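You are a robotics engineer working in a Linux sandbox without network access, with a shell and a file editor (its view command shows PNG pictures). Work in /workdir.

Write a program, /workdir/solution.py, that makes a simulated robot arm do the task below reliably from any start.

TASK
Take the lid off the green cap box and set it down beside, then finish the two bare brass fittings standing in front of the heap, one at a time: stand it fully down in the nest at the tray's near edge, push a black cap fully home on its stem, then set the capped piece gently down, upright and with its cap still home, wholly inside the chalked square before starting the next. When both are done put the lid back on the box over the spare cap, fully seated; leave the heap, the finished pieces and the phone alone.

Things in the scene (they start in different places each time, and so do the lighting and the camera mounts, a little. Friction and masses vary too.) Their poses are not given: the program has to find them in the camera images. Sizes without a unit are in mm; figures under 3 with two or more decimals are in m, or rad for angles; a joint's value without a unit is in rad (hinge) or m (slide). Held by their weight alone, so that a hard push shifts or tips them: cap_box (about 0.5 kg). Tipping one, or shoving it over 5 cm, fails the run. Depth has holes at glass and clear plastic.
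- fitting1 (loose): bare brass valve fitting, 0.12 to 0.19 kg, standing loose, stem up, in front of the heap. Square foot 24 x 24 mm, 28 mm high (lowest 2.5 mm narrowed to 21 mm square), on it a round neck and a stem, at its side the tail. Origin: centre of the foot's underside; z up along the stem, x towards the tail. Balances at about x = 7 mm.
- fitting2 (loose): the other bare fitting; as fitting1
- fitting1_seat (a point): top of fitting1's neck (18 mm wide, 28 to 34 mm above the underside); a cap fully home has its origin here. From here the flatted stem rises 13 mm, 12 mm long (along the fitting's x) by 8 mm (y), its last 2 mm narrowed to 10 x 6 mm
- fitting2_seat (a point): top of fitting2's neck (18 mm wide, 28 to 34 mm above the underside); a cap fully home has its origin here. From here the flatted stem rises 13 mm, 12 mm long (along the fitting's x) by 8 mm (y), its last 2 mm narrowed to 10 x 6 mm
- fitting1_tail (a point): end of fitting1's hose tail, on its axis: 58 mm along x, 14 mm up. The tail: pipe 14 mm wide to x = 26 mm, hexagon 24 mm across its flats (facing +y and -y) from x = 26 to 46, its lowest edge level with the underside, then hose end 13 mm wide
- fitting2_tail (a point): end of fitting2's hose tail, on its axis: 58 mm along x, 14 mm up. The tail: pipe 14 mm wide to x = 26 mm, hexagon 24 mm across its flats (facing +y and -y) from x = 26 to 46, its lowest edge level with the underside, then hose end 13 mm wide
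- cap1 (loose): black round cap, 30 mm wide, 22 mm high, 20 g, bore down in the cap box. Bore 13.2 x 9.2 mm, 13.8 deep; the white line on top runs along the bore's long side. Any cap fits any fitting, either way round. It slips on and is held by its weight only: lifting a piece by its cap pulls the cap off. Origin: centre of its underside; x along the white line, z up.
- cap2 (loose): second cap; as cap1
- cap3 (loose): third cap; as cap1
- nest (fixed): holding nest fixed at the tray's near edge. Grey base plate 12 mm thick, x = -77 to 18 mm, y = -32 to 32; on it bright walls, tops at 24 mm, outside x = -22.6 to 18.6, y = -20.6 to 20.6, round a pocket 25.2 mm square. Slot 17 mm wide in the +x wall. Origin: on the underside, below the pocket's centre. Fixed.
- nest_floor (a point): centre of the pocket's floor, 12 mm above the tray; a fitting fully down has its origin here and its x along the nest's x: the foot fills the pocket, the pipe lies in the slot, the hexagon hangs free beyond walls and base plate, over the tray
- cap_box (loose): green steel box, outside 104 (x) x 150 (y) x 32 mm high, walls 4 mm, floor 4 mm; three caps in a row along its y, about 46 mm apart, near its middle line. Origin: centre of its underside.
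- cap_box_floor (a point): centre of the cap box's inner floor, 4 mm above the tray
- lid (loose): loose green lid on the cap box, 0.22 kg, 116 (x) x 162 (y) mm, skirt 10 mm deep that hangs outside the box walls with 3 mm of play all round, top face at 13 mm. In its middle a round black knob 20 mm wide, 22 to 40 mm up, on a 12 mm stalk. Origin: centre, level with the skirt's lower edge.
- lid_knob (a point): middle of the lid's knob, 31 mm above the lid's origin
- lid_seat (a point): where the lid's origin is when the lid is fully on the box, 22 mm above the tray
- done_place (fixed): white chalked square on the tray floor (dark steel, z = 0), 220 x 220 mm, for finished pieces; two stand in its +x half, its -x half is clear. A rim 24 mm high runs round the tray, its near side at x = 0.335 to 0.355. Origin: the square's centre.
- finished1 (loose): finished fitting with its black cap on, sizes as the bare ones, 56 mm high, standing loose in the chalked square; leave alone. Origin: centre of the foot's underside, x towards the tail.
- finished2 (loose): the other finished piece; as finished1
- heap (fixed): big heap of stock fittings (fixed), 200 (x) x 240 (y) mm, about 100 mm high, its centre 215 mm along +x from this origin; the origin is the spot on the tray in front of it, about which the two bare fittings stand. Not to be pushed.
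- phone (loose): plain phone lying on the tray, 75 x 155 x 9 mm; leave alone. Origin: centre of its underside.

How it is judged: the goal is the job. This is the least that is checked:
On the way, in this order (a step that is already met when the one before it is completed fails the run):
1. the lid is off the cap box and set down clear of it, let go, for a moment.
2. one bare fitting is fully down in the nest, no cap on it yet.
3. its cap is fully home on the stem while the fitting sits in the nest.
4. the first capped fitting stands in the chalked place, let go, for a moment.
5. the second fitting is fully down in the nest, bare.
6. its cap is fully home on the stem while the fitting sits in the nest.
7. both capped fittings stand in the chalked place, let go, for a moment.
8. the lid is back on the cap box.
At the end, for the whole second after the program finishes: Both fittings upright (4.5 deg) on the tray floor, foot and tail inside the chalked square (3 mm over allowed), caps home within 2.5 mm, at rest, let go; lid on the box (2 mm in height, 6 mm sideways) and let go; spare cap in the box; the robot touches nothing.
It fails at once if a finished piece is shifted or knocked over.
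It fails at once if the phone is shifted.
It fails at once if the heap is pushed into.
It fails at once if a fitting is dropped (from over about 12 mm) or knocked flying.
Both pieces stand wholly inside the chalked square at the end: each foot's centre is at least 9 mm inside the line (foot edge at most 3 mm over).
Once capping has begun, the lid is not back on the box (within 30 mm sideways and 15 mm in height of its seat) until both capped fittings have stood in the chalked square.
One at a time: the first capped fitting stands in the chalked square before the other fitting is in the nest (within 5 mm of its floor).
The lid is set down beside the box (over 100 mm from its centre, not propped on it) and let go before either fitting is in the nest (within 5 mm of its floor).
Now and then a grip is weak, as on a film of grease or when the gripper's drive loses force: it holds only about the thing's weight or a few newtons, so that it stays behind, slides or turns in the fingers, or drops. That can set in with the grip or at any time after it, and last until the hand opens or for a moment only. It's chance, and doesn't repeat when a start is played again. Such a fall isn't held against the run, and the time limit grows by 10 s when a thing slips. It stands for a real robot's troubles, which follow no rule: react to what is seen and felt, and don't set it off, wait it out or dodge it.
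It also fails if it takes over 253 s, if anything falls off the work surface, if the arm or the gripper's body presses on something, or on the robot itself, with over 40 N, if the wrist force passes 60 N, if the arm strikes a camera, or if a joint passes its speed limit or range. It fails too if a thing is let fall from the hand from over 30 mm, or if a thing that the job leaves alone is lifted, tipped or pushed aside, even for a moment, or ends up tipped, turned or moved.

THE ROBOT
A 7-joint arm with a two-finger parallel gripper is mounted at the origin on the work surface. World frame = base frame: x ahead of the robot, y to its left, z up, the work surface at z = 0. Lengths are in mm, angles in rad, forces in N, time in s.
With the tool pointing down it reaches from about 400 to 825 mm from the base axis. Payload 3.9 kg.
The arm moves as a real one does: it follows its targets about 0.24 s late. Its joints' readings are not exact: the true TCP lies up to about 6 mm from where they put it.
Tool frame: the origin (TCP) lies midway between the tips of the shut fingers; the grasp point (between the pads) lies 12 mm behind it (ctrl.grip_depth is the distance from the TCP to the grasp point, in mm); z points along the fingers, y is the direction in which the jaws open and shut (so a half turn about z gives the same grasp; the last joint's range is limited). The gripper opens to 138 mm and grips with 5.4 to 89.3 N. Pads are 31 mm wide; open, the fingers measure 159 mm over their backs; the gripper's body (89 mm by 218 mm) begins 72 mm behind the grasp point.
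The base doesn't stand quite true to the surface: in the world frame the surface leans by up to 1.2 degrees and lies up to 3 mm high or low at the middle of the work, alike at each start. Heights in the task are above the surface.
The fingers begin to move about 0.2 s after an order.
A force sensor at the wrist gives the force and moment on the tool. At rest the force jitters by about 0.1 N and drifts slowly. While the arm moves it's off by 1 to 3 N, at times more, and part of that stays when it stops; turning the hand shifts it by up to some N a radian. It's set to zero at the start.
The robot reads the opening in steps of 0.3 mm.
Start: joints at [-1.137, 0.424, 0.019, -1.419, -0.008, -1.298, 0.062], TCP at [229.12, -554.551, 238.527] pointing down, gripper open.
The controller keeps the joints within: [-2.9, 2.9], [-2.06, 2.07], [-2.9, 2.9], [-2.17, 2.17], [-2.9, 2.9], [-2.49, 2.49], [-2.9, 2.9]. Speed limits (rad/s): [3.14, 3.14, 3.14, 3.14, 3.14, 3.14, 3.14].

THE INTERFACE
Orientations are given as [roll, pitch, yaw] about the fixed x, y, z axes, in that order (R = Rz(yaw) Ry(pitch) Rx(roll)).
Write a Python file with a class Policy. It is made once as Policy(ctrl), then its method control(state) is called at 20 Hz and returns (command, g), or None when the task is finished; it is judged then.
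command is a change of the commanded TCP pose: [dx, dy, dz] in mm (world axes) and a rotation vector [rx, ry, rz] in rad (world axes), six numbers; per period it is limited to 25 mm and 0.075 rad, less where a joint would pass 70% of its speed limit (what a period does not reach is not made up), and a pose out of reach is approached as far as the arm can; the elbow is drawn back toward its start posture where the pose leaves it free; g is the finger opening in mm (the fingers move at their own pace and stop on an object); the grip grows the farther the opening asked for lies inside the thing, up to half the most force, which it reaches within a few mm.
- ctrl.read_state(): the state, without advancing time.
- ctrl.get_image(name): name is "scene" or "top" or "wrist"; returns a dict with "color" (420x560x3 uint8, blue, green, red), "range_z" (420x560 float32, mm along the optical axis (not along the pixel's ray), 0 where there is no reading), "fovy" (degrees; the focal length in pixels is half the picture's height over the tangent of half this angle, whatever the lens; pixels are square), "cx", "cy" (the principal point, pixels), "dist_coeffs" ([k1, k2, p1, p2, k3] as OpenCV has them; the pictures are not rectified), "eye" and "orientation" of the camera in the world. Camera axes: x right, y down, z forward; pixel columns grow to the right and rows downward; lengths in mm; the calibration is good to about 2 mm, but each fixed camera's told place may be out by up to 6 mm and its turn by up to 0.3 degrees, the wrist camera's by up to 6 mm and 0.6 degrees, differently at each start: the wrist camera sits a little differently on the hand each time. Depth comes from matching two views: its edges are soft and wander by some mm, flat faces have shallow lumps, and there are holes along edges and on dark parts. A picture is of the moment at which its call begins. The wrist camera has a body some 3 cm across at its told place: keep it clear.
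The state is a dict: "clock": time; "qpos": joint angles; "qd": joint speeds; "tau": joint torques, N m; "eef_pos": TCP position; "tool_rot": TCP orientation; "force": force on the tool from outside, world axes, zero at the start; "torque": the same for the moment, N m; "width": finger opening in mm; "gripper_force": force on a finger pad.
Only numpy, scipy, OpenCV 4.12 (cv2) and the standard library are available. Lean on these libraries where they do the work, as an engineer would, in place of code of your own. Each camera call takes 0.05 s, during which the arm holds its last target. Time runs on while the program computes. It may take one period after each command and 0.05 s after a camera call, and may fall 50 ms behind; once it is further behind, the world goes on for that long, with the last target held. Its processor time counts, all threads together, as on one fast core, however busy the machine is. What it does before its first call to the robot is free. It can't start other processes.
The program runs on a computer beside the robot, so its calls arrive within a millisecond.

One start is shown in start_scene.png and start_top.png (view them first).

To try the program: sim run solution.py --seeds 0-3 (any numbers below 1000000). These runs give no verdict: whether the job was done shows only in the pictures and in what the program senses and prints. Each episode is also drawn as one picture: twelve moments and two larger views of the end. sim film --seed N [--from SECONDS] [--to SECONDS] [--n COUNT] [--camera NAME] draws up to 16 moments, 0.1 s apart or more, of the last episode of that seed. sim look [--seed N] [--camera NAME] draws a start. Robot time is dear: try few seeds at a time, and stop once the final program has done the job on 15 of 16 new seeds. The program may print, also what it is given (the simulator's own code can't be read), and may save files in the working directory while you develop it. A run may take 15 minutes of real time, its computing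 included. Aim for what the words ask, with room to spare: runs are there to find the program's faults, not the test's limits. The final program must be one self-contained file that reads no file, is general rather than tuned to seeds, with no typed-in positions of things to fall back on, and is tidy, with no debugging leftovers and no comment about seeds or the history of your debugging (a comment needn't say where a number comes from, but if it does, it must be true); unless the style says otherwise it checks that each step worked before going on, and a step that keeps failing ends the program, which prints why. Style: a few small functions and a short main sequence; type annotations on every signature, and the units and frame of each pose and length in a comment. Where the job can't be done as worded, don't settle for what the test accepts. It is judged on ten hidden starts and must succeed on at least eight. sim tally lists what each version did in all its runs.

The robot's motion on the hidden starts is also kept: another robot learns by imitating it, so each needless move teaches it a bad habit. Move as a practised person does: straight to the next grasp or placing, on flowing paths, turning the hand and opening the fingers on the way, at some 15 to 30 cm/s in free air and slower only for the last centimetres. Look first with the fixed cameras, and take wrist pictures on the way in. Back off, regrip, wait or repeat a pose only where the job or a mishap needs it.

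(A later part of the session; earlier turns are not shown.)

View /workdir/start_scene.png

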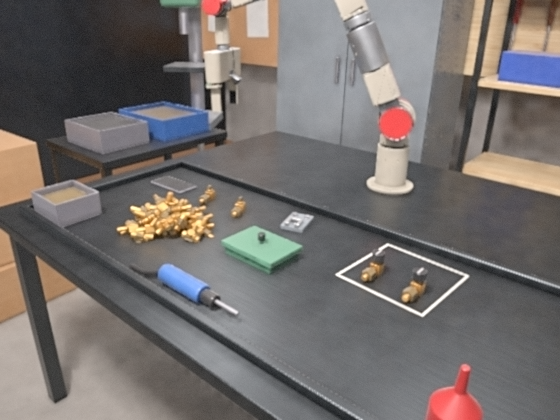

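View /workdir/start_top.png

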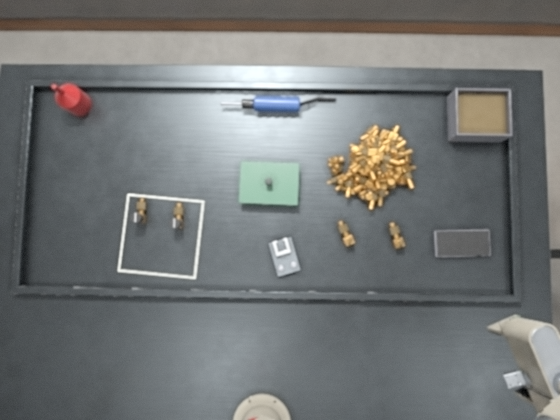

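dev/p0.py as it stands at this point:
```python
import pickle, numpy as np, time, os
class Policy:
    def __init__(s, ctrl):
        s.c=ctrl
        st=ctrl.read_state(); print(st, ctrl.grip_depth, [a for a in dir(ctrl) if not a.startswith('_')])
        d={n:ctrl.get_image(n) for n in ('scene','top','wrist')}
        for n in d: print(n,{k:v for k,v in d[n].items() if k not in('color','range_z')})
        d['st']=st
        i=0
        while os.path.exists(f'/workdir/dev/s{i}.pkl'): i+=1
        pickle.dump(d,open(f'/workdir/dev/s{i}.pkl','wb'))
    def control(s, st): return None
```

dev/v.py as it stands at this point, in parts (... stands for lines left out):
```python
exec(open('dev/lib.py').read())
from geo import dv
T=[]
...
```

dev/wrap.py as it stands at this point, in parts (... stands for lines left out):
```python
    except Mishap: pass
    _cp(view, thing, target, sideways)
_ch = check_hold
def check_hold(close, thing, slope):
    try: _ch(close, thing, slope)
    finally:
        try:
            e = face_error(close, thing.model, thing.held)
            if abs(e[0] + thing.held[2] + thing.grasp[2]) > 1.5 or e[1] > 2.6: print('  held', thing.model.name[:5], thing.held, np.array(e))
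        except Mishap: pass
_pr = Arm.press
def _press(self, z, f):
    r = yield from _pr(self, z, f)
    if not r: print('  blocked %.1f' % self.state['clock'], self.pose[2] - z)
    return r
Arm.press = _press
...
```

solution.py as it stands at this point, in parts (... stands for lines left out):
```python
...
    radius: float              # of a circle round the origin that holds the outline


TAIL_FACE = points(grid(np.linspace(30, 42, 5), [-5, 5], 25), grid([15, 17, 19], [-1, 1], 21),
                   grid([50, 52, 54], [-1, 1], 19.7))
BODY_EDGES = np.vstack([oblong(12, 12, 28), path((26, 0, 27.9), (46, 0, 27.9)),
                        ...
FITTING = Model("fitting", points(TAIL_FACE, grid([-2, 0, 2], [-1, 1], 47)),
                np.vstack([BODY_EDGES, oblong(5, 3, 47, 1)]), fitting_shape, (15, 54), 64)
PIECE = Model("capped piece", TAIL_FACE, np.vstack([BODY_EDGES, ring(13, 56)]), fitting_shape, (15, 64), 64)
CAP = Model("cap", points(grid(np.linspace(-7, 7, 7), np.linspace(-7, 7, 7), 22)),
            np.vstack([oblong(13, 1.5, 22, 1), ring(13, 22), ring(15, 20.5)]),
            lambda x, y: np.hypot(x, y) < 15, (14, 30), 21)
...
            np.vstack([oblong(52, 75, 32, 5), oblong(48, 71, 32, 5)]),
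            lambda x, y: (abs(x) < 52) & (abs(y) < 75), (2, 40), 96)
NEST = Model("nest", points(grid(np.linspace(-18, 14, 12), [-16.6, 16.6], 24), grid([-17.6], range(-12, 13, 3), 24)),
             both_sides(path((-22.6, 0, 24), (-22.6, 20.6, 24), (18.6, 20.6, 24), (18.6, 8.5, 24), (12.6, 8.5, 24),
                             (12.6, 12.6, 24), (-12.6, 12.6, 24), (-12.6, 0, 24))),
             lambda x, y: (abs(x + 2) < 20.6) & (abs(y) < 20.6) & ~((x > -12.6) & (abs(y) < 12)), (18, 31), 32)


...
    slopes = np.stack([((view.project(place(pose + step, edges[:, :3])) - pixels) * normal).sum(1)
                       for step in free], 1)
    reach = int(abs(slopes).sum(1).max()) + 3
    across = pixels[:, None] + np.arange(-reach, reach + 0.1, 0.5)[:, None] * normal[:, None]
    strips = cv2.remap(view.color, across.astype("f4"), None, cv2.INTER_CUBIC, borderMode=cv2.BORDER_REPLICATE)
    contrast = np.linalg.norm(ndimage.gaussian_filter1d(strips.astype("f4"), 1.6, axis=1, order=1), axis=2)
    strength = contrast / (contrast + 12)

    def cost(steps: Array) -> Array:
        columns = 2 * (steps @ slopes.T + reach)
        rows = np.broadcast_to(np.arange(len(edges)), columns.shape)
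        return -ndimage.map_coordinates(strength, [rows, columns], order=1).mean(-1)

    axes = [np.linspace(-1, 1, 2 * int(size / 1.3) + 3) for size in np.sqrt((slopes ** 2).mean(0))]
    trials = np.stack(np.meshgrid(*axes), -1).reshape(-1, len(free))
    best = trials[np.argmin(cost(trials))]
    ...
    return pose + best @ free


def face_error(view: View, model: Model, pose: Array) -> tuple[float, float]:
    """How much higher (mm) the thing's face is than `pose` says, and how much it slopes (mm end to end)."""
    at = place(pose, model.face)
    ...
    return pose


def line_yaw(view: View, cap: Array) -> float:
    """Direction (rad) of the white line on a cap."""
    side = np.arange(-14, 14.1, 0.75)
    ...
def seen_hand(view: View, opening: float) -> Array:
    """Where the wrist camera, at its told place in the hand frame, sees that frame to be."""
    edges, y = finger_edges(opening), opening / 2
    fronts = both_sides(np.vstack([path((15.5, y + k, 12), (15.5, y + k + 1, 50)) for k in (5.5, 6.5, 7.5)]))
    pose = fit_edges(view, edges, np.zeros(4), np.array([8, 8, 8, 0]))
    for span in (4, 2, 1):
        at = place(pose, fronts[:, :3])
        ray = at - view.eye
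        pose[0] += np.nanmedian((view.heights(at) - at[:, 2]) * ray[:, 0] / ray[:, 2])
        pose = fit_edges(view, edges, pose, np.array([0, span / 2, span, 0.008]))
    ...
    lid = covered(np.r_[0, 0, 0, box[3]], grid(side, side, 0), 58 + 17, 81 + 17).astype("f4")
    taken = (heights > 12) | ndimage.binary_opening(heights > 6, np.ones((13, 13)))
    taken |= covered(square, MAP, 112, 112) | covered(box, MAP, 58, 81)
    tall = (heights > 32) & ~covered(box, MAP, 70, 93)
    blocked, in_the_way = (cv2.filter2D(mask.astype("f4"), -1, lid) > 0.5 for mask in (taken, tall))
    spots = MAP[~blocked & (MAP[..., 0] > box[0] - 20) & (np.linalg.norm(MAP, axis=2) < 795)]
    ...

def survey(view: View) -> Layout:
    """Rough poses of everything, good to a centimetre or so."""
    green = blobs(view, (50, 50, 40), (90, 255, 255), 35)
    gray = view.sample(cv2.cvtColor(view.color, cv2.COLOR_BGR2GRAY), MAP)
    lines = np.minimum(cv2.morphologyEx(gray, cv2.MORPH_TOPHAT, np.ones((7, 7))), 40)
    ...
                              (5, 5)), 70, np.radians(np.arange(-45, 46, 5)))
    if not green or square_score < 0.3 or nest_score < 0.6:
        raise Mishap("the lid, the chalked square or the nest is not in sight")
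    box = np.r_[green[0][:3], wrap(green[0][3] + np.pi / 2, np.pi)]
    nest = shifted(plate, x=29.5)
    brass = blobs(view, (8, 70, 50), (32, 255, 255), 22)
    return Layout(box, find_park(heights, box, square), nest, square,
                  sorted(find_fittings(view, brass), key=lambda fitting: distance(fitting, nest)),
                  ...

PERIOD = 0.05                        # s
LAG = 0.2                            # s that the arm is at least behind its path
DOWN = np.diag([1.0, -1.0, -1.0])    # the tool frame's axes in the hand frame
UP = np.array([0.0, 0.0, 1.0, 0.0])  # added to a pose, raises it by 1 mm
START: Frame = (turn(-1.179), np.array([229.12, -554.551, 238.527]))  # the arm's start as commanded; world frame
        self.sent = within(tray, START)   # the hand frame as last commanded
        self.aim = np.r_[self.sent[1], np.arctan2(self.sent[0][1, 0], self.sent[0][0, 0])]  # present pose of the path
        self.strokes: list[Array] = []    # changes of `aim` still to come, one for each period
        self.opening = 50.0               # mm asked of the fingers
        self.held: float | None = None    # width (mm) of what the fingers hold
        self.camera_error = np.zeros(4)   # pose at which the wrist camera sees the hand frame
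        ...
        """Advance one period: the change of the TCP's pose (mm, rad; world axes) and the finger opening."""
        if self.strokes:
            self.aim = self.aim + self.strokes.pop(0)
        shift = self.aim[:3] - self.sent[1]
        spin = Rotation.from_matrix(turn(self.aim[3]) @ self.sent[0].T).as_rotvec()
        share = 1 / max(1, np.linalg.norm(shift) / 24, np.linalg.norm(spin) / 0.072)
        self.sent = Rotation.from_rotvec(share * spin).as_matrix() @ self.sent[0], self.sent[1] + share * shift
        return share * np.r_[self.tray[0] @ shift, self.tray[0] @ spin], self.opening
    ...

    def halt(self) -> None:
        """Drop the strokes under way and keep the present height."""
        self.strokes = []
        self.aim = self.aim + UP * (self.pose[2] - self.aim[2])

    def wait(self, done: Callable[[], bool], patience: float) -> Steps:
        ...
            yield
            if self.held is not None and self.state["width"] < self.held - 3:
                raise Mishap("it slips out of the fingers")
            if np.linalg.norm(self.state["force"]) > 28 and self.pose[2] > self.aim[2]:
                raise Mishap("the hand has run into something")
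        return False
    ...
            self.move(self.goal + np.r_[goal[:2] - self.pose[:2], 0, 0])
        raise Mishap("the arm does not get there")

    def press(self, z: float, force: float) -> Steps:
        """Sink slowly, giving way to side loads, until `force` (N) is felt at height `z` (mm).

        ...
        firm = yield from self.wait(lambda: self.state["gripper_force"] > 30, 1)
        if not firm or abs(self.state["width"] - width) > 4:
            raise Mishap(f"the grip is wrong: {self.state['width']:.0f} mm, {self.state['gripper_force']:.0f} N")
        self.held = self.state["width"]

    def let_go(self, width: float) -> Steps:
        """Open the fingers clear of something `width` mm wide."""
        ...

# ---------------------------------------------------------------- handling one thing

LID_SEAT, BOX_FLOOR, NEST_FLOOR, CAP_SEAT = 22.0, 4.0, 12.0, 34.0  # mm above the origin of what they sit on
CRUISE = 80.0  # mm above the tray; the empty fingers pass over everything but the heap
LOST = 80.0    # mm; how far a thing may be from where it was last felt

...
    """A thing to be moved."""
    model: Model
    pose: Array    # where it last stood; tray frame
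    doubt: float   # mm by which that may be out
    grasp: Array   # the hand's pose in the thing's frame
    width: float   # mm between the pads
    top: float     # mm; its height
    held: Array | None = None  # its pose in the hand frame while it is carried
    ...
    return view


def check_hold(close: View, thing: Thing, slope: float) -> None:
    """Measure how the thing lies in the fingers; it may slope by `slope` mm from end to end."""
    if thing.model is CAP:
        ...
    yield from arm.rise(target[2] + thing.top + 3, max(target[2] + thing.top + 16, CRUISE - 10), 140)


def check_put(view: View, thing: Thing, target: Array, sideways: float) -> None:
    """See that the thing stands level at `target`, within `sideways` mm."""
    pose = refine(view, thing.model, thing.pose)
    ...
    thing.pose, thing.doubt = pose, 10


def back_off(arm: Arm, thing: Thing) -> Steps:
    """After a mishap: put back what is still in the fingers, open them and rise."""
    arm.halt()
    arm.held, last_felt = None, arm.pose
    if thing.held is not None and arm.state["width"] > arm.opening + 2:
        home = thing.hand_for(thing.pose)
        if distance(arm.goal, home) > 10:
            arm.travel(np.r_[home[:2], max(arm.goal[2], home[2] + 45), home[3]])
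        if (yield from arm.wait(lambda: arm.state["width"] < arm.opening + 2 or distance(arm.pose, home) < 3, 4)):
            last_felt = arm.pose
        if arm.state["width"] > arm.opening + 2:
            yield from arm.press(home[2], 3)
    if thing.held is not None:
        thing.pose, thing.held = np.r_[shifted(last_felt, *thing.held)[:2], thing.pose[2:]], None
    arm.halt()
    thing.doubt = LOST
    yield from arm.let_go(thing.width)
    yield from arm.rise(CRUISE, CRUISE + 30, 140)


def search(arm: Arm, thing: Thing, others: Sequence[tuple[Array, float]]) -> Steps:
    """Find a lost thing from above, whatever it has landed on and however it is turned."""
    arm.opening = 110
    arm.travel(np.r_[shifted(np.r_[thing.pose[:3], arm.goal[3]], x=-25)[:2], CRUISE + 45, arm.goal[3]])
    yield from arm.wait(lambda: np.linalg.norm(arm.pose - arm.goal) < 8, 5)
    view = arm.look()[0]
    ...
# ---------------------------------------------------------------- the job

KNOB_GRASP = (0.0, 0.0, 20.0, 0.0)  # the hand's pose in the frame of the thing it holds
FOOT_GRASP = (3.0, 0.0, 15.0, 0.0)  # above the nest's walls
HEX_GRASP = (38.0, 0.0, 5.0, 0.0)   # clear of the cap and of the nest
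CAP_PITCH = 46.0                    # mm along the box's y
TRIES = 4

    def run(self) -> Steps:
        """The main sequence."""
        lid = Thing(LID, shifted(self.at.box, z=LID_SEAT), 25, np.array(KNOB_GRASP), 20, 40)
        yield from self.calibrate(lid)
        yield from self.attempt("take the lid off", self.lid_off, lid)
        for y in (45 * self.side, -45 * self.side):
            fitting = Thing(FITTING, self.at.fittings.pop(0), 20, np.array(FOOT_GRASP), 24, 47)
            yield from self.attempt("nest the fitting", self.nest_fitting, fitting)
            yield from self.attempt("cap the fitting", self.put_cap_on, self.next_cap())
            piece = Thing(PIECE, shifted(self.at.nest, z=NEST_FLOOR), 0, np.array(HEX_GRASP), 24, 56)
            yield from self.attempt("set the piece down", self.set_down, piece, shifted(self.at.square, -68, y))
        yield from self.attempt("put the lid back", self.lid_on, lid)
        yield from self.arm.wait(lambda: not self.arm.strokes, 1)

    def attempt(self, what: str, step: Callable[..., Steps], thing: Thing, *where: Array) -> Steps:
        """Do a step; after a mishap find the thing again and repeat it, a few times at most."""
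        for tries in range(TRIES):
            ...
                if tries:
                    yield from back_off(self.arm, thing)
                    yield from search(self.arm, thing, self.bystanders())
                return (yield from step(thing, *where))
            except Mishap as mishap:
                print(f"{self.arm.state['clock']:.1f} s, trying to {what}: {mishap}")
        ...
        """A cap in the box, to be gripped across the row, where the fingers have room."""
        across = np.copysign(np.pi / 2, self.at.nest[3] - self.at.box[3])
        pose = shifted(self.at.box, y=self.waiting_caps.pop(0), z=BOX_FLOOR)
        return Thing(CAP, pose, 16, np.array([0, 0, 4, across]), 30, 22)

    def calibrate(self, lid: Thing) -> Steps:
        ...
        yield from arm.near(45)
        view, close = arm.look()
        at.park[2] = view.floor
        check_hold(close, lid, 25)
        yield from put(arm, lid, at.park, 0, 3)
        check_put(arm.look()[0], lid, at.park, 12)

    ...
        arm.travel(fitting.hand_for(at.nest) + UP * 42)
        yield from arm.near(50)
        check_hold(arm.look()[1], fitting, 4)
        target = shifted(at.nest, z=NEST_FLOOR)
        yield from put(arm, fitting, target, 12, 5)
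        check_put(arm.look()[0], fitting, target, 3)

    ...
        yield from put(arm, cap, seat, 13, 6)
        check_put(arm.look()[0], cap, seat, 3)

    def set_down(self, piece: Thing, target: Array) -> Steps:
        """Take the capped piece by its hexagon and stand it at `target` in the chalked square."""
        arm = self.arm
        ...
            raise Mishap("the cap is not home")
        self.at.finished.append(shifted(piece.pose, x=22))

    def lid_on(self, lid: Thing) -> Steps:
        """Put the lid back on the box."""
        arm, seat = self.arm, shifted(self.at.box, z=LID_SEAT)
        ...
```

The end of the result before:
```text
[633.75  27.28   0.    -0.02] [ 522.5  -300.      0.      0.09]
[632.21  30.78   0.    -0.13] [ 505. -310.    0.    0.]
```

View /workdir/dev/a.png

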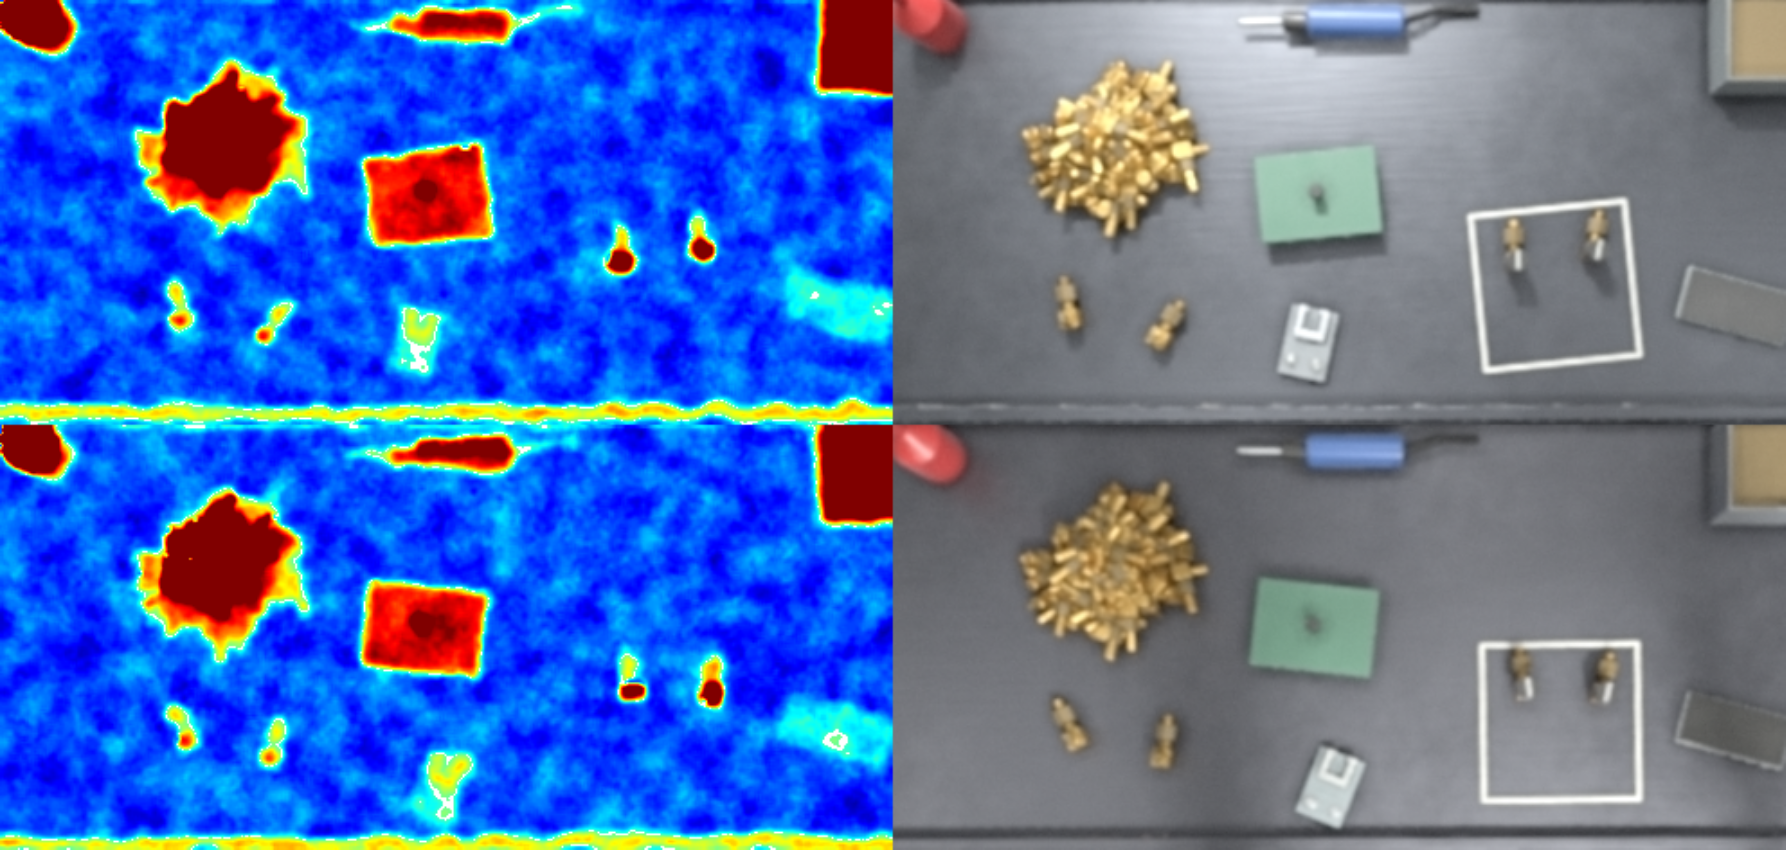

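```bash
cd /workdir; cat > dev/v.py <<'E'
exec(open('dev/lib.py').read())
import glob
T=[]
for f in sorted(glob.glob('dev/r*.pkl'))[:12]:
    d=load(f[5:-4]); im=d['ims'][0][2]; tr=find_tray(im); v=View(im,within(tr,camera_of(im)))
    hsv=cv2.cvtColor(v.color,cv2.COLOR_BGR2HSV); m=v.sample(cv2.inRange(hsv,(50,50,40),(90,255,255)),MAP+[0,0,35])
    b=blobs(v,(50,50,40),(90,255,255),35)[0]; t=time.process_time()
    s,p=match(m[80:170,180:320],MAP[80:170,180:320],LID.shape,104,np.radians(np.arange(-20,21,2)))
    print(f,b-[0,0,0,np.sign(b[3])*1.571],round(s,2),p,d['fits'][0][3] if d['fits'] else None,np.median(v.sample(hsv,place(p,LID.face+[0,0,22])[None])[0],0))
    T.append(m[80:170,180:320])
cv2.imwrite('dev/a.png',cv2.resize(np.vstack([np.hstack(T[:6]),np.hstack(T[6:12])]),None,fx=2,fy=2))
E
python3 dev/v.py
```

View /workdir/dev/a.png

```text
dev/r32353.pkl [633.75  27.28   0.    -0.02] 0.68 [637.5  20.    0.    0.1] None [ 75.  50. 200.]
dev/r33025.pkl [637.41  -0.3    0.    -0.04] 0.95 [637.5    0.     0.    -0.03] [642.83   0.28  17.55  -0.02] [ 72.  63. 185.]
dev/r35557.pkl [647.64  -5.38   0.    -0.08] 0.89 [645.   -5.    0.   -0.1] [650.2   -2.86  18.34  -0.09] [ 72.  58. 181.]
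dev/r40740.pkl [632.21  30.78   0.    -0.13] 0.91 [632.5  30.    0.   -0.1] [639.69  37.2   25.08  -0.1 ] [ 74.  60. 163.]
dev/r44199.pkl [654.3    8.41   0.    -0.18] 0.91 [650.   10.    0.   -0.1] [651.03  22.    18.63  -0.14] [ 74.  58. 149.]
dev/r44224.pkl [661.43  27.96   0.     0.1 ] 0.8 [650.    27.5    0.     0.14] [653.88  34.9   21.3    0.14] [ 75.   64.5 165. ]
dev/r44934.pkl [636.58 -12.55   0.    -0.17] 0.93 [637.5  -12.5    0.    -0.14] [636.39  -3.24  17.73  -0.13] [ 75.  66. 170.]
dev/r51712.pkl [663.31  27.68   0.     0.04] 0.77 [650.   27.5   0.    0.1] [655.25  35.97  22.01   0.08] [ 73.   64.5 145. ]
dev/r58295.pkl [634.8  -15.28   0.    -0.11] 0.92 [632.5 -12.5   0.   -0.1] [637.91   0.3   21.02  -0.1 ] [ 74.   56.  189.5]
dev/r64388.pkl [653.4   -8.76   0.    -0.06] 0.9 [650.   -10.     0.    -0.07] [657.88  -2.19  12.71  -0.04] [ 74.  58. 143.]
dev/r70673.pkl [650.58 -26.22   0.     0.11] 0.95 [650.  -27.5   0.    0.1] [647.85 -19.63  14.38   0.11] [ 74.  64. 147.]
dev/r71771.pkl [659.44   8.2    0.    -0.02] 0.83 [650.     7.5    0.    -0.07] [659.71  14.79  20.6   -0.04] [ 75.   62.  201.5]
```

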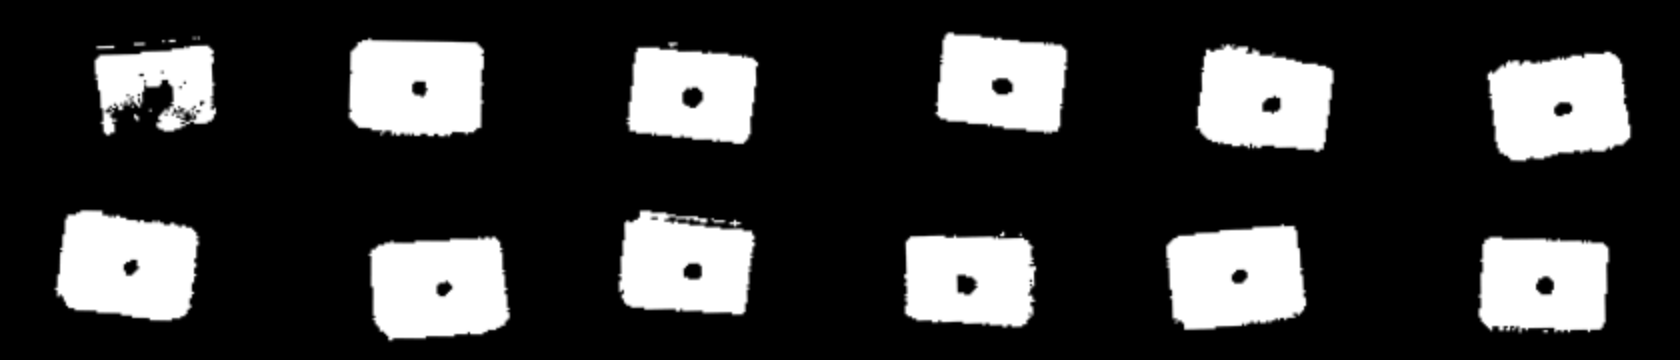

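```bash
cd /workdir; python3 - <<'E'
s=open('solution.py').read()
def R(a,b):
    global s
    assert s.count(a)>=1,a
    s=s.replace(a,b)
def B(a,b,new):
    global s
    i=s.index(a); j=s.index(b,i); s=s[:i]+new+s[j:]
# seeing
R("return -ndimage.map_coordinates(strength, [rows, columns], order=1).mean(-1)","return -ndimage.map_coordinates(strength, [rows, columns], order=1 if steps.ndim > 1 else 2,\n                                        prefilter=False).mean(-1)")
R("    strength = contrast / (contrast + 12)\n","    strength = contrast / (contrast + 12)\n")
B("    def cost(steps","    axes = [",'''    def cost(steps: Array) -> Array:
        columns = 2 * (steps @ slopes.T + reach)
        left = np.clip(columns.astype(int), 1, strength.shape[1] - 3)
        rows, t = np.arange(len(edges)), np.clip(columns - left, 0, 1)
        return -sum(w * strength[rows, left + k] for k, w in ((0, 1 - t), (1, t))).mean(-1)

''')
B("    def cost(steps","    axes = [",'''    def cost(steps: Array) -> Array:
        columns = 2 * (steps @ slopes.T + reach)
        rows = np.broadcast_to(np.arange(len(edges)), columns.shape)
        return -ndimage.map_coordinates(strength, [rows, columns], order=1).mean(-1)

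''')
R("np.arange(-reach, reach + 0.1, 0.5)","np.arange(-reach, reach + 0.1, 0.25)"); R("columns = 2 * (","columns = 4 * (")
R('astype("f4"), 1.6, axis=1','astype("f4"), 3.4, axis=1'); R("contrast + 12","contrast + 6")
B("def face_error","def line_yaw",'''def face_error(view: View, model: Model, pose: Array) -> tuple[float, float, float]:
    """How much higher (mm) the face is than `pose` says, how uneven (mm end to end), and its slope along x."""
    at = place(pose, model.face)
    error = view.heights(at) - at[:, 2]
    in_view, near = error < 25, abs(error) < 12
    if near.sum() < max(5, in_view.sum() / 2):
        raise Mishap(f"the {model.name} is not where it should be")
    terms, error = np.c_[model.face[near, :2], np.ones(near.sum())], error[near]
    plane = optimize.least_squares(lambda p: terms @ p - error, [0, 0, np.median(error)], lambda p: terms,
                                   loss="cauchy").x
    return float(np.median(error)), float(np.ptp(terms @ plane)), float(plane[0])


def align(view: View, model: Model, pose: Array, spans: Sequence[float]) -> Array:
    """fit_edges() with those of the model's edges that nothing hides."""
    at = place(pose, model.edges[:, :3])
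    hidden = view.heights(at) > at[:, 2] + 7
    if (~hidden).sum() < 20:
        raise Mishap(f"the {model.name} is hidden")
    return fit_edges(view, model.edges[~hidden], pose, np.array(spans))


def refine(view: View, model: Model, pose: Array, spans: Sequence[float] = (3, 3, 0, 0.07)) -> Array:
    """A nearly right pose made exact: height from depth, the rest from edges within `spans` (mm, rad)."""
    for scale in (1, 0.35):
        pose = align(view, model, shifted(pose, z=face_error(view, model, pose)[0]), scale * np.array(spans))
    return pose


''')
R("grid(np.linspace(-7, 7, 7), np.linspace(-7, 7, 7), 22)","grid(np.linspace(-8, 8, 7), np.linspace(-8, 8, 7), 22)")
B("             both_sides(path((-22.6, 0","             lambda x, y: (abs(x + 2)",'''             both_sides(np.vstack([
                 path((-22.6, 0, 24), (-22.6, 20.6, 24), (18.6, 20.6, 24), (18.6, 8.5, 24), (12.6, 8.5, 24),
                      (12.6, 12.6, 24), (-12.6, 12.6, 24), (-12.6, 0, 24)),
                 path((18, 21, 12), (18, 32, 12), (-10, 32, 12))])),
''')
# survey
R("blobs(view, (50, 50, 40), (90, 255, 255), 35)","blobs(view, (55, 28, 40), (90, 255, 255), 35)")
R("    box = np.r_[green[0][:3], wrap(green[0][3] + np.pi / 2, np.pi)]\n","    lid = np.r_[green[0][:2], LID_SEAT, wrap(green[0][3] + np.pi / 2, np.pi)]\n    box = shifted(fit_edges(view, LID.edges, lid, np.array([8, 8, 0, 0.12])), z=-LID_SEAT)\n")
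R("(8, 70, 50), (32","(8, 55, 50), (32")
R("covered(box, MAP, 70, 93)","covered(box, MAP, 78, 101)")
R("LID_SEAT, BOX_FLOOR, NEST_FLOOR, CAP_SEAT = 22.0, 4.0, 12.0, 34.0  # mm above the origin of what they sit on\n","")
R("TAIL_FACE = points","LID_SEAT, BOX_FLOOR, NEST_FLOOR, CAP_SEAT = 22.0, 4.0, 12.0, 34.0  # heights at which a thing sits on another\nTAIL_FACE = points")
# arm
R('''        self.opening = 50.0 ''','''        self.stiffen = 0.0                # share of the sideways error that is added to the command
        self.pitch = self.sent_pitch = 0.0  # rad that the hand is to lean about its y, and as last commanded
        self.least_grip = 0.0             # N; a pad force below this is a mishap
        self.opening = 50.0 ''')
R('''        shift = self.aim[:3] - self.sent[1]
        spin = Rotation.from_matrix(turn(self.aim[3]) @ self.sent[0].T).as_rotvec()
''','''        self.sent_pitch += np.clip(self.pitch - self.sent_pitch, -0.02, 0.02)
        axes = turn(self.aim[3]) @ Rotation.from_rotvec([0, self.sent_pitch, 0]).as_matrix()
        shift = self.aim[:3] + self.stiffen * (self.aim - self.pose)[:3] * [1, 1, 0] - self.sent[1]
        spin = Rotation.from_matrix(axes @ self.sent[0].T).as_rotvec()
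''')
R('''        self.strokes = []
        self.aim = self.aim + UP''','''        self.strokes, self.stiffen, self.least_grip = [], 0.0, 0.0
        self.aim = self.aim + UP''')
R('''            if np.linalg.norm(self.state["force"]) > 28 and self.pose[2] > self.aim[2]:''','''            if self.state["gripper_force"] < self.least_grip:
                raise Mishap("the grip has gone weak")
            if self.state["force"][2] > 30 and self.pose[2] > self.aim[2]:''')
B("    def press(","    def grip(",'''    def press(self, z: float, force: float, slide: Callable[[Array], Array] | None = None) -> Steps:
        """Sink slowly, giving way to side loads, until `force` (N) is felt at height `z` (mm); says if it is.

        Caught higher up, the hand slides in the direction that `slide` gives for the point of contact
        (x, y in mm from the TCP, along the tray's axes).
        """
        rest, start, caught_for = self.state, self.aim[:2], 0.0

        def down() -> bool:
            nonlocal caught_for
            load, moment = (self.state[key] - rest[key] for key in ("force", "torque"))
            gap, xy = self.pose[2] - z, self.aim[:2]
            if load[2] > 3.5 and gap > 1.5:
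                caught_for += PERIOD
                self.strokes, height = [], self.pose[2] - 1
                if slide:
                    way = slide((1000 * np.array([-moment[1], moment[0]]) - SENSOR * load[:2]) / load[2])
                    xy = np.clip(xy + 0.2 * way / np.linalg.norm(way), start - 3, start + 3)
            else:
                height = self.aim[2] - PERIOD * (20 if 1.5 < self.aim[2] - z < 7 else 12)
                xy = xy + 0.03 * load[:2] * (np.hypot(*load[:2]) > 2)
            self.aim = np.r_[xy, height, self.aim[3]]
            return (load[2] > force and gap < 1.5) or gap < -2.5 or caught_for > (5 if slide else 0.3)

        self.stiffen = 0.6
        yield from self.wait(down, 12)
        self.halt()
        self.aim = np.r_[self.pose[:2], self.aim[2] + 1, self.aim[3]]
        return self.pose[2] < z + 2

''')
R("DOWN = np.diag","SENSOR = 205.0                       # mm from the force sensor down to the fingertips\nDOWN = np.diag")
R('''        self.held = self.state["width"]
''','''        self.held, self.least_grip = self.state["width"], 30
''')
# handling
R('''    doubt: float   # mm by which that may be out
''','''    doubt: float   # mm by which that may be out
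    home: Array    # a free, level place on which it can be put down after a mishap; tray frame
''')
B("def check_hold","def check_put",'''def check_hold(close: View, thing: Thing, uneven: float = np.inf) -> None:
    """Measure how the thing lies in the fingers; it may be `uneven` by so many mm from end to end."""
    if thing.model is CAP:
        thing.held[3] += wrap(line_yaw(close, thing.held) - thing.held[3], np.pi)
    held = refine(close, thing.model, thing.held, (4, 0, 0, 0.07 * thing.is_round))
    if held[2] < thing.held[2] - 3 or face_error(close, thing.model, held)[1] > uneven:
        raise Mishap("it slides or turns in the fingers")
    thing.held = held


def pick(arm: Arm, thing: Thing, clear: float, top: float, speed: float) -> Steps:
    """Take the thing, raise it (mm/s) past height `clear` towards `top` (mm) and see that it has come along.

    After a weak grip it is let down and taken again on the spot.
    """
    for _ in range(3):
        goal = shifted(thing.pose, *thing.grasp)
        yield from arm.sink(goal, 110, 2)
        try:
            yield from arm.grip(thing.width)
            thing.held = shifted(inverse(arm.pose), *thing.pose) * [1, 0, 1, thing.is_round]
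            yield from arm.rise(max(clear, thing.pose[2] + 8) + thing.grasp[2], top + thing.grasp[2], speed)
            check_hold(arm.look()[1], thing)
            arm.least_grip = 0
            return
        except Mishap as mishap:
            print(f"{arm.state['clock']:.1f} s, picking the {thing.model.name}: {mishap}")
        arm.halt()
        arm.held = thing.held = None
        yield from arm.wait(lambda: False, LAG)
        if arm.state["width"] > thing.width - 3:
            yield from arm.press(goal[2] + 2, 3)
        yield from arm.let_go(thing.width)
        seen = refine(arm.look()[0], thing.model, thing.pose)
        if np.linalg.norm(seen[:3] - thing.pose[:3]) > 2.5:
            raise Mishap("it has shifted")
    raise Mishap("it cannot be held")


def put(arm: Arm, thing: Thing, target: Array, depth: float, force: float) -> Steps:
    """Seat the thing at `target` with `force` (N), the last `depth` mm being a close fit, and leave it."""
    goal = thing.hand_for(target)

    def off_the_edge(contact: Array) -> Array:
        """A foot slides away from the edge that catches, a cap or lid towards it."""
        return (contact - (target - goal)[:2]) * (1 if thing.is_round else -1)

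    yield from arm.sink(goal + UP * (depth + 2), 70, 0.8 if depth else 3)
    if not (yield from arm.press(goal[2], force, off_the_edge if depth else None)) and depth:
        raise Mishap("it does not go in")
    thing.pose, thing.held = shifted(arm.pose, *thing.held), None
    yield from arm.let_go(thing.width)
    yield from arm.rise(target[2] + thing.top + 3, max(target[2] + thing.top + 16, CRUISE - 10), 140)
    arm.pitch = 0


''')
B("def back_off","def search",'''def back_off(arm: Arm, thing: Thing) -> Steps:
    """After a mishap: put down what is still in the fingers, open them and rise."""
    def empty() -> bool:
        return arm.state["width"] < arm.opening + 2

    arm.halt()
    arm.held = None
    if thing.held is not None:
        home = thing.hand_for(thing.home)
        if not empty() and distance(arm.pose, home) > 15:
            yield from arm.rise(home[2] + (62 if thing.model is CAP else 38), home[2] + 45, 60)
            arm.travel(np.r_[home[:2], arm.goal[2], home[3]])
            yield from arm.wait(lambda: empty() or distance(arm.pose, home) < 3, 4)
        if not empty():
            arm.move_to_height(min(home[2] + 25, arm.goal[2]), 50)
            yield from arm.press(home[2], 3)
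        thing.pose, thing.held = np.r_[shifted(arm.pose, *thing.held)[:2], thing.pose[2:]], None
        arm.halt()
    yield from arm.let_go(thing.width)
    yield from arm.rise(CRUISE, CRUISE + 30, 140)
    arm.pitch = 0


''')
R("FOOT_GRASP = (3.0, 0.0, 15.0, 0.0)  #","FOOT_GRASP = (3.0, 0.0, 16.5, 0.0)  #")
R("HEX_GRASP = (38.0, 0.0, 5.0, 0.0) ","HEX_GRASP = (38.0, 0.0, 6.0, 0.0) ")
R("np.array([0, 0, 4, across])","np.array([0, 0, 5, across])")
R("z=LID_SEAT), 25, np","z=LID_SEAT), 25, self.at.park, np")
R('''            fitting = Thing(FITTING, self.at.fittings.pop(0), 20, np.array(FOOT_GRASP), 24, 47)''','''            stand = self.at.fittings.pop(0)
            fitting = Thing(FITTING, stand, 20, stand, np.array(FOOT_GRASP), 24, 47)''')
B("            piece = Thing(PIECE","        yield from self.attempt(\"put the lid",'''            piece = Thing(PIECE, shifted(self.at.nest, z=NEST_FLOOR), 0, shifted(self.at.square, -68, y),
                          np.array(HEX_GRASP), 24, 56)
            view = yield from self.attempt("set the piece down", self.set_down, piece)
            if abs(face_error(view, CAP, shifted(piece.pose, z=CAP_SEAT))[0]) > 2.5:
                raise Mishap("the cap has not stayed home")
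            self.at.finished.append(shifted(piece.pose, x=22))
''')
R(", thing: Thing, *where: Array) -> Steps",", thing: Thing) -> Steps"); R("step(thing, *where)","step(thing)"); R("step: Callable[..., Steps]","step: Callable[[Thing], Steps]")
R("Thing(CAP, pose, 16, np","Thing(CAP, pose, 16, pose, np")
R("        check_hold(close, lid, 25)\n","        check_hold(close, lid)\n")
R('''        target = shifted(at.nest, z=NEST_FLOOR)
''','''        yield from arm.sink(fitting.hand_for(at.nest) + UP * 29, 70, 2)
        view, close = arm.look()
        for span in (2.5, 1):
            at.nest = align(view, NEST, at.nest + UP * (view.floor - at.nest[2]), (span, span, 0, 0))
        check_hold(close, fitting, 4)
        target = shifted(at.nest, z=NEST_FLOOR)
''')
B("    def set_down","    def lid_on",'''    def set_down(self, piece: Thing) -> Steps:
        """Take the capped piece by its hexagon and stand it in the chalked square; returns a view of it."""
        arm, target, nested = self.arm, piece.home, shifted(self.at.nest, z=NEST_FLOOR)
        if np.linalg.norm(piece.pose[:3] - nested[:3]) < 4:
            piece.pose, piece.doubt = nested, 0
        yield from approach(arm, piece, self.floor + CRUISE, 25)
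        yield from pick(arm, piece, self.floor + 27, self.floor + 36, 45)
        arm.travel(piece.hand_for(target) + UP * 14)
        yield from arm.near(60)
        view, close = arm.look()
        target[2] = view.floor
        check_hold(close, piece)
        slope = face_error(close, PIECE, piece.held)[2]
        arm.pitch = np.clip(slope, -0.2, 0.2) * (abs(slope) > 0.04)
        yield from put(arm, piece, target, 0, 3)
        arm.move_to_height(target[2] + CRUISE + 15, 140)
        yield from arm.wait(lambda: arm.pose[2] > target[2] + CRUISE - 5, 1)
        view = arm.look()[0]
        check_put(view, piece, target, 12)
        return view

''')
open('solution.py','w').write(s)
w=open('dev/wrap.py').read()
w=w.replace("def check_hold(close, thing, slope):","def check_hold(close, thing, slope=np.inf):").replace("> 1.5 or e[1]","> 2.5 or e[1]")
w=w.replace("""def _press(self, z, f):
    r = yield from _pr(self, z, f)
""","""def _press(self, z, f, slide=None):
    n = []
    def sl(c): n.append(self.state['clock']); return slide(c)
    r = yield from _pr(self, z, f, slide and sl)
    if n: print('  slid at %.1f for %d ticks' % (n[0], len(n)))
""")
open('dev/wrap.py','w').write(w)
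E
cat > dev/p0.py <<'E'
import pickle
class Policy:
    def __init__(s, c):
        d={'ims':[(n,c.read_state(),c.get_image(n)) for n in ('top',)]}
        pickle.dump(d,open('/workdir/dev/top_%d.pkl'%(d['ims'][0][2]['eye'][0]*1000),'wb'))
    def control(s, st): return None
E
sim run dev/p0.py --seeds 100-123 | tail -1
cat > dev/v.py <<'E'
exec(open('dev/lib.py').read())
import glob
T=[]
for f in sorted(glob.glob('dev/top_*.pkl'))+['dev/r32353.pkl']+sorted(glob.glob('dev/r*.pkl')):
    d=pickle.load(open(f,'rb')); im=d['ims'][0][2]
    if im['range_z'].dtype=='u2': im['range_z']=im['range_z'].astype('f4')/20
    tr=find_tray(im); v=View(im,within(tr,camera_of(im))); c=cv2.resize(v.sample(v.color,MAP),None,fx=1,fy=1)
    try: L=survey(v)
    except Mishap as e: print(f,e); L=None
    if L and d.get('fits'):
        g=lambda n:[x[3] for x in d['fits'] if x[0]==n]
        print(f,(g('lid')[0]-L.box),g('nest') and g('nest')[0]-L.nest,g('fitting') and g('fitting')[0]-L.fittings[0],len(L.finished)); continue
    def dr(p,pts,col): cv2.polylines(c,[np.round(((place(p,np.c_[pts,np.zeros(len(pts))])[:,:2]-MAP[0,0,:2])/CELL)[:,::-1]*8).astype('i4')],True,col,1,16,3)
    r=lambda x,y:[(x,y),(-x,y),(-x,-y),(x,-y)]
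    if L:
        dr(L.box,r(58,81),(0,0,255)); dr(L.park,r(58,81),(255,255,0)); dr(L.square,r(100,100),(0,0,255)); dr(L.nest,[(18,32),(-77,32),(-77,-32),(18,-32)],(0,0,255))
        for p in L.fittings: dr(p,[(-14,16),(62,0),(-14,-16)],(0,255,0))
        if len(L.finished)!=2: print(f,len(L.finished))
    T.append(c[::-1,::-1])
T+=[T[0]*0]*(-len(T)%4)
cv2.imwrite('dev/a.png',np.vstack([np.hstack(T[i:i+4]) for i in range(0,len(T),4)]))
E
python3 dev/v.py
```

View /workdir/dev/a.png

```text
24 run
dev/r33025.pkl [ 7.65 -1.06 17.55  0.  ] [ 7.47  0.28 -5.13  0.  ] [ 5.39  0.49 -6.27  0.06] 2
dev/r35557.pkl [ 3.32  3.32 18.34  0.02] [-3.32  3.07 -3.81 -0.07] [-0.41  5.68 -4.33  0.01] 2
dev/r40740.pkl [ 8.17  7.86 25.08  0.01] [ 1.55  8.97  2.6  -0.02] [6.68 5.59 2.44 0.05] 2
dev/r44199.pkl [-3.93  6.33 18.63  0.  ] [-2.86  3.21 -3.23  0.09] [-1.06  2.68 -3.36  0.01] 2
dev/r44224.pkl [-6.03  3.83 21.3   0.02] [-3.64  3.74 -0.9   0.05] [-1.77  0.96 -0.95  0.05] 2
dev/r44934.pkl [ 1.76  5.73 17.73  0.02] [ 0.55  4.72 -4.16  0.1 ] [ 5.48  3.64 -4.68  0.02] 2
dev/r51712.pkl [-4.87  5.81 22.01  0.02] [-2.64  3.3   1.    0.06] [ 0.06  3.96 -0.64  0.03] 2
dev/r58295.pkl [-0.66  8.57 21.02  0.01] [-5.04  4.87 -0.88 -0.02] [ 1.7  11.06 -0.3   0.02] 2
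dev/r64388.pkl [ 3.67 10.25 12.71  0.01] [ 0.34 10.66 -9.47 -0.12] [ 1.4  10.13 -9.68 -0.08] 2
dev/r70673.pkl [ 1.03  4.55 14.38  0.01] [ 3.11  5.81 -7.96  0.07] [-1.95  6.55 -9.3   0.02] 2
dev/r71771.pkl [ 2.11  6.31 20.6   0.01] [ 2.47  4.94 -1.31 -0.  ] [ 6.32  2.08 -1.69  0.02] 2
```

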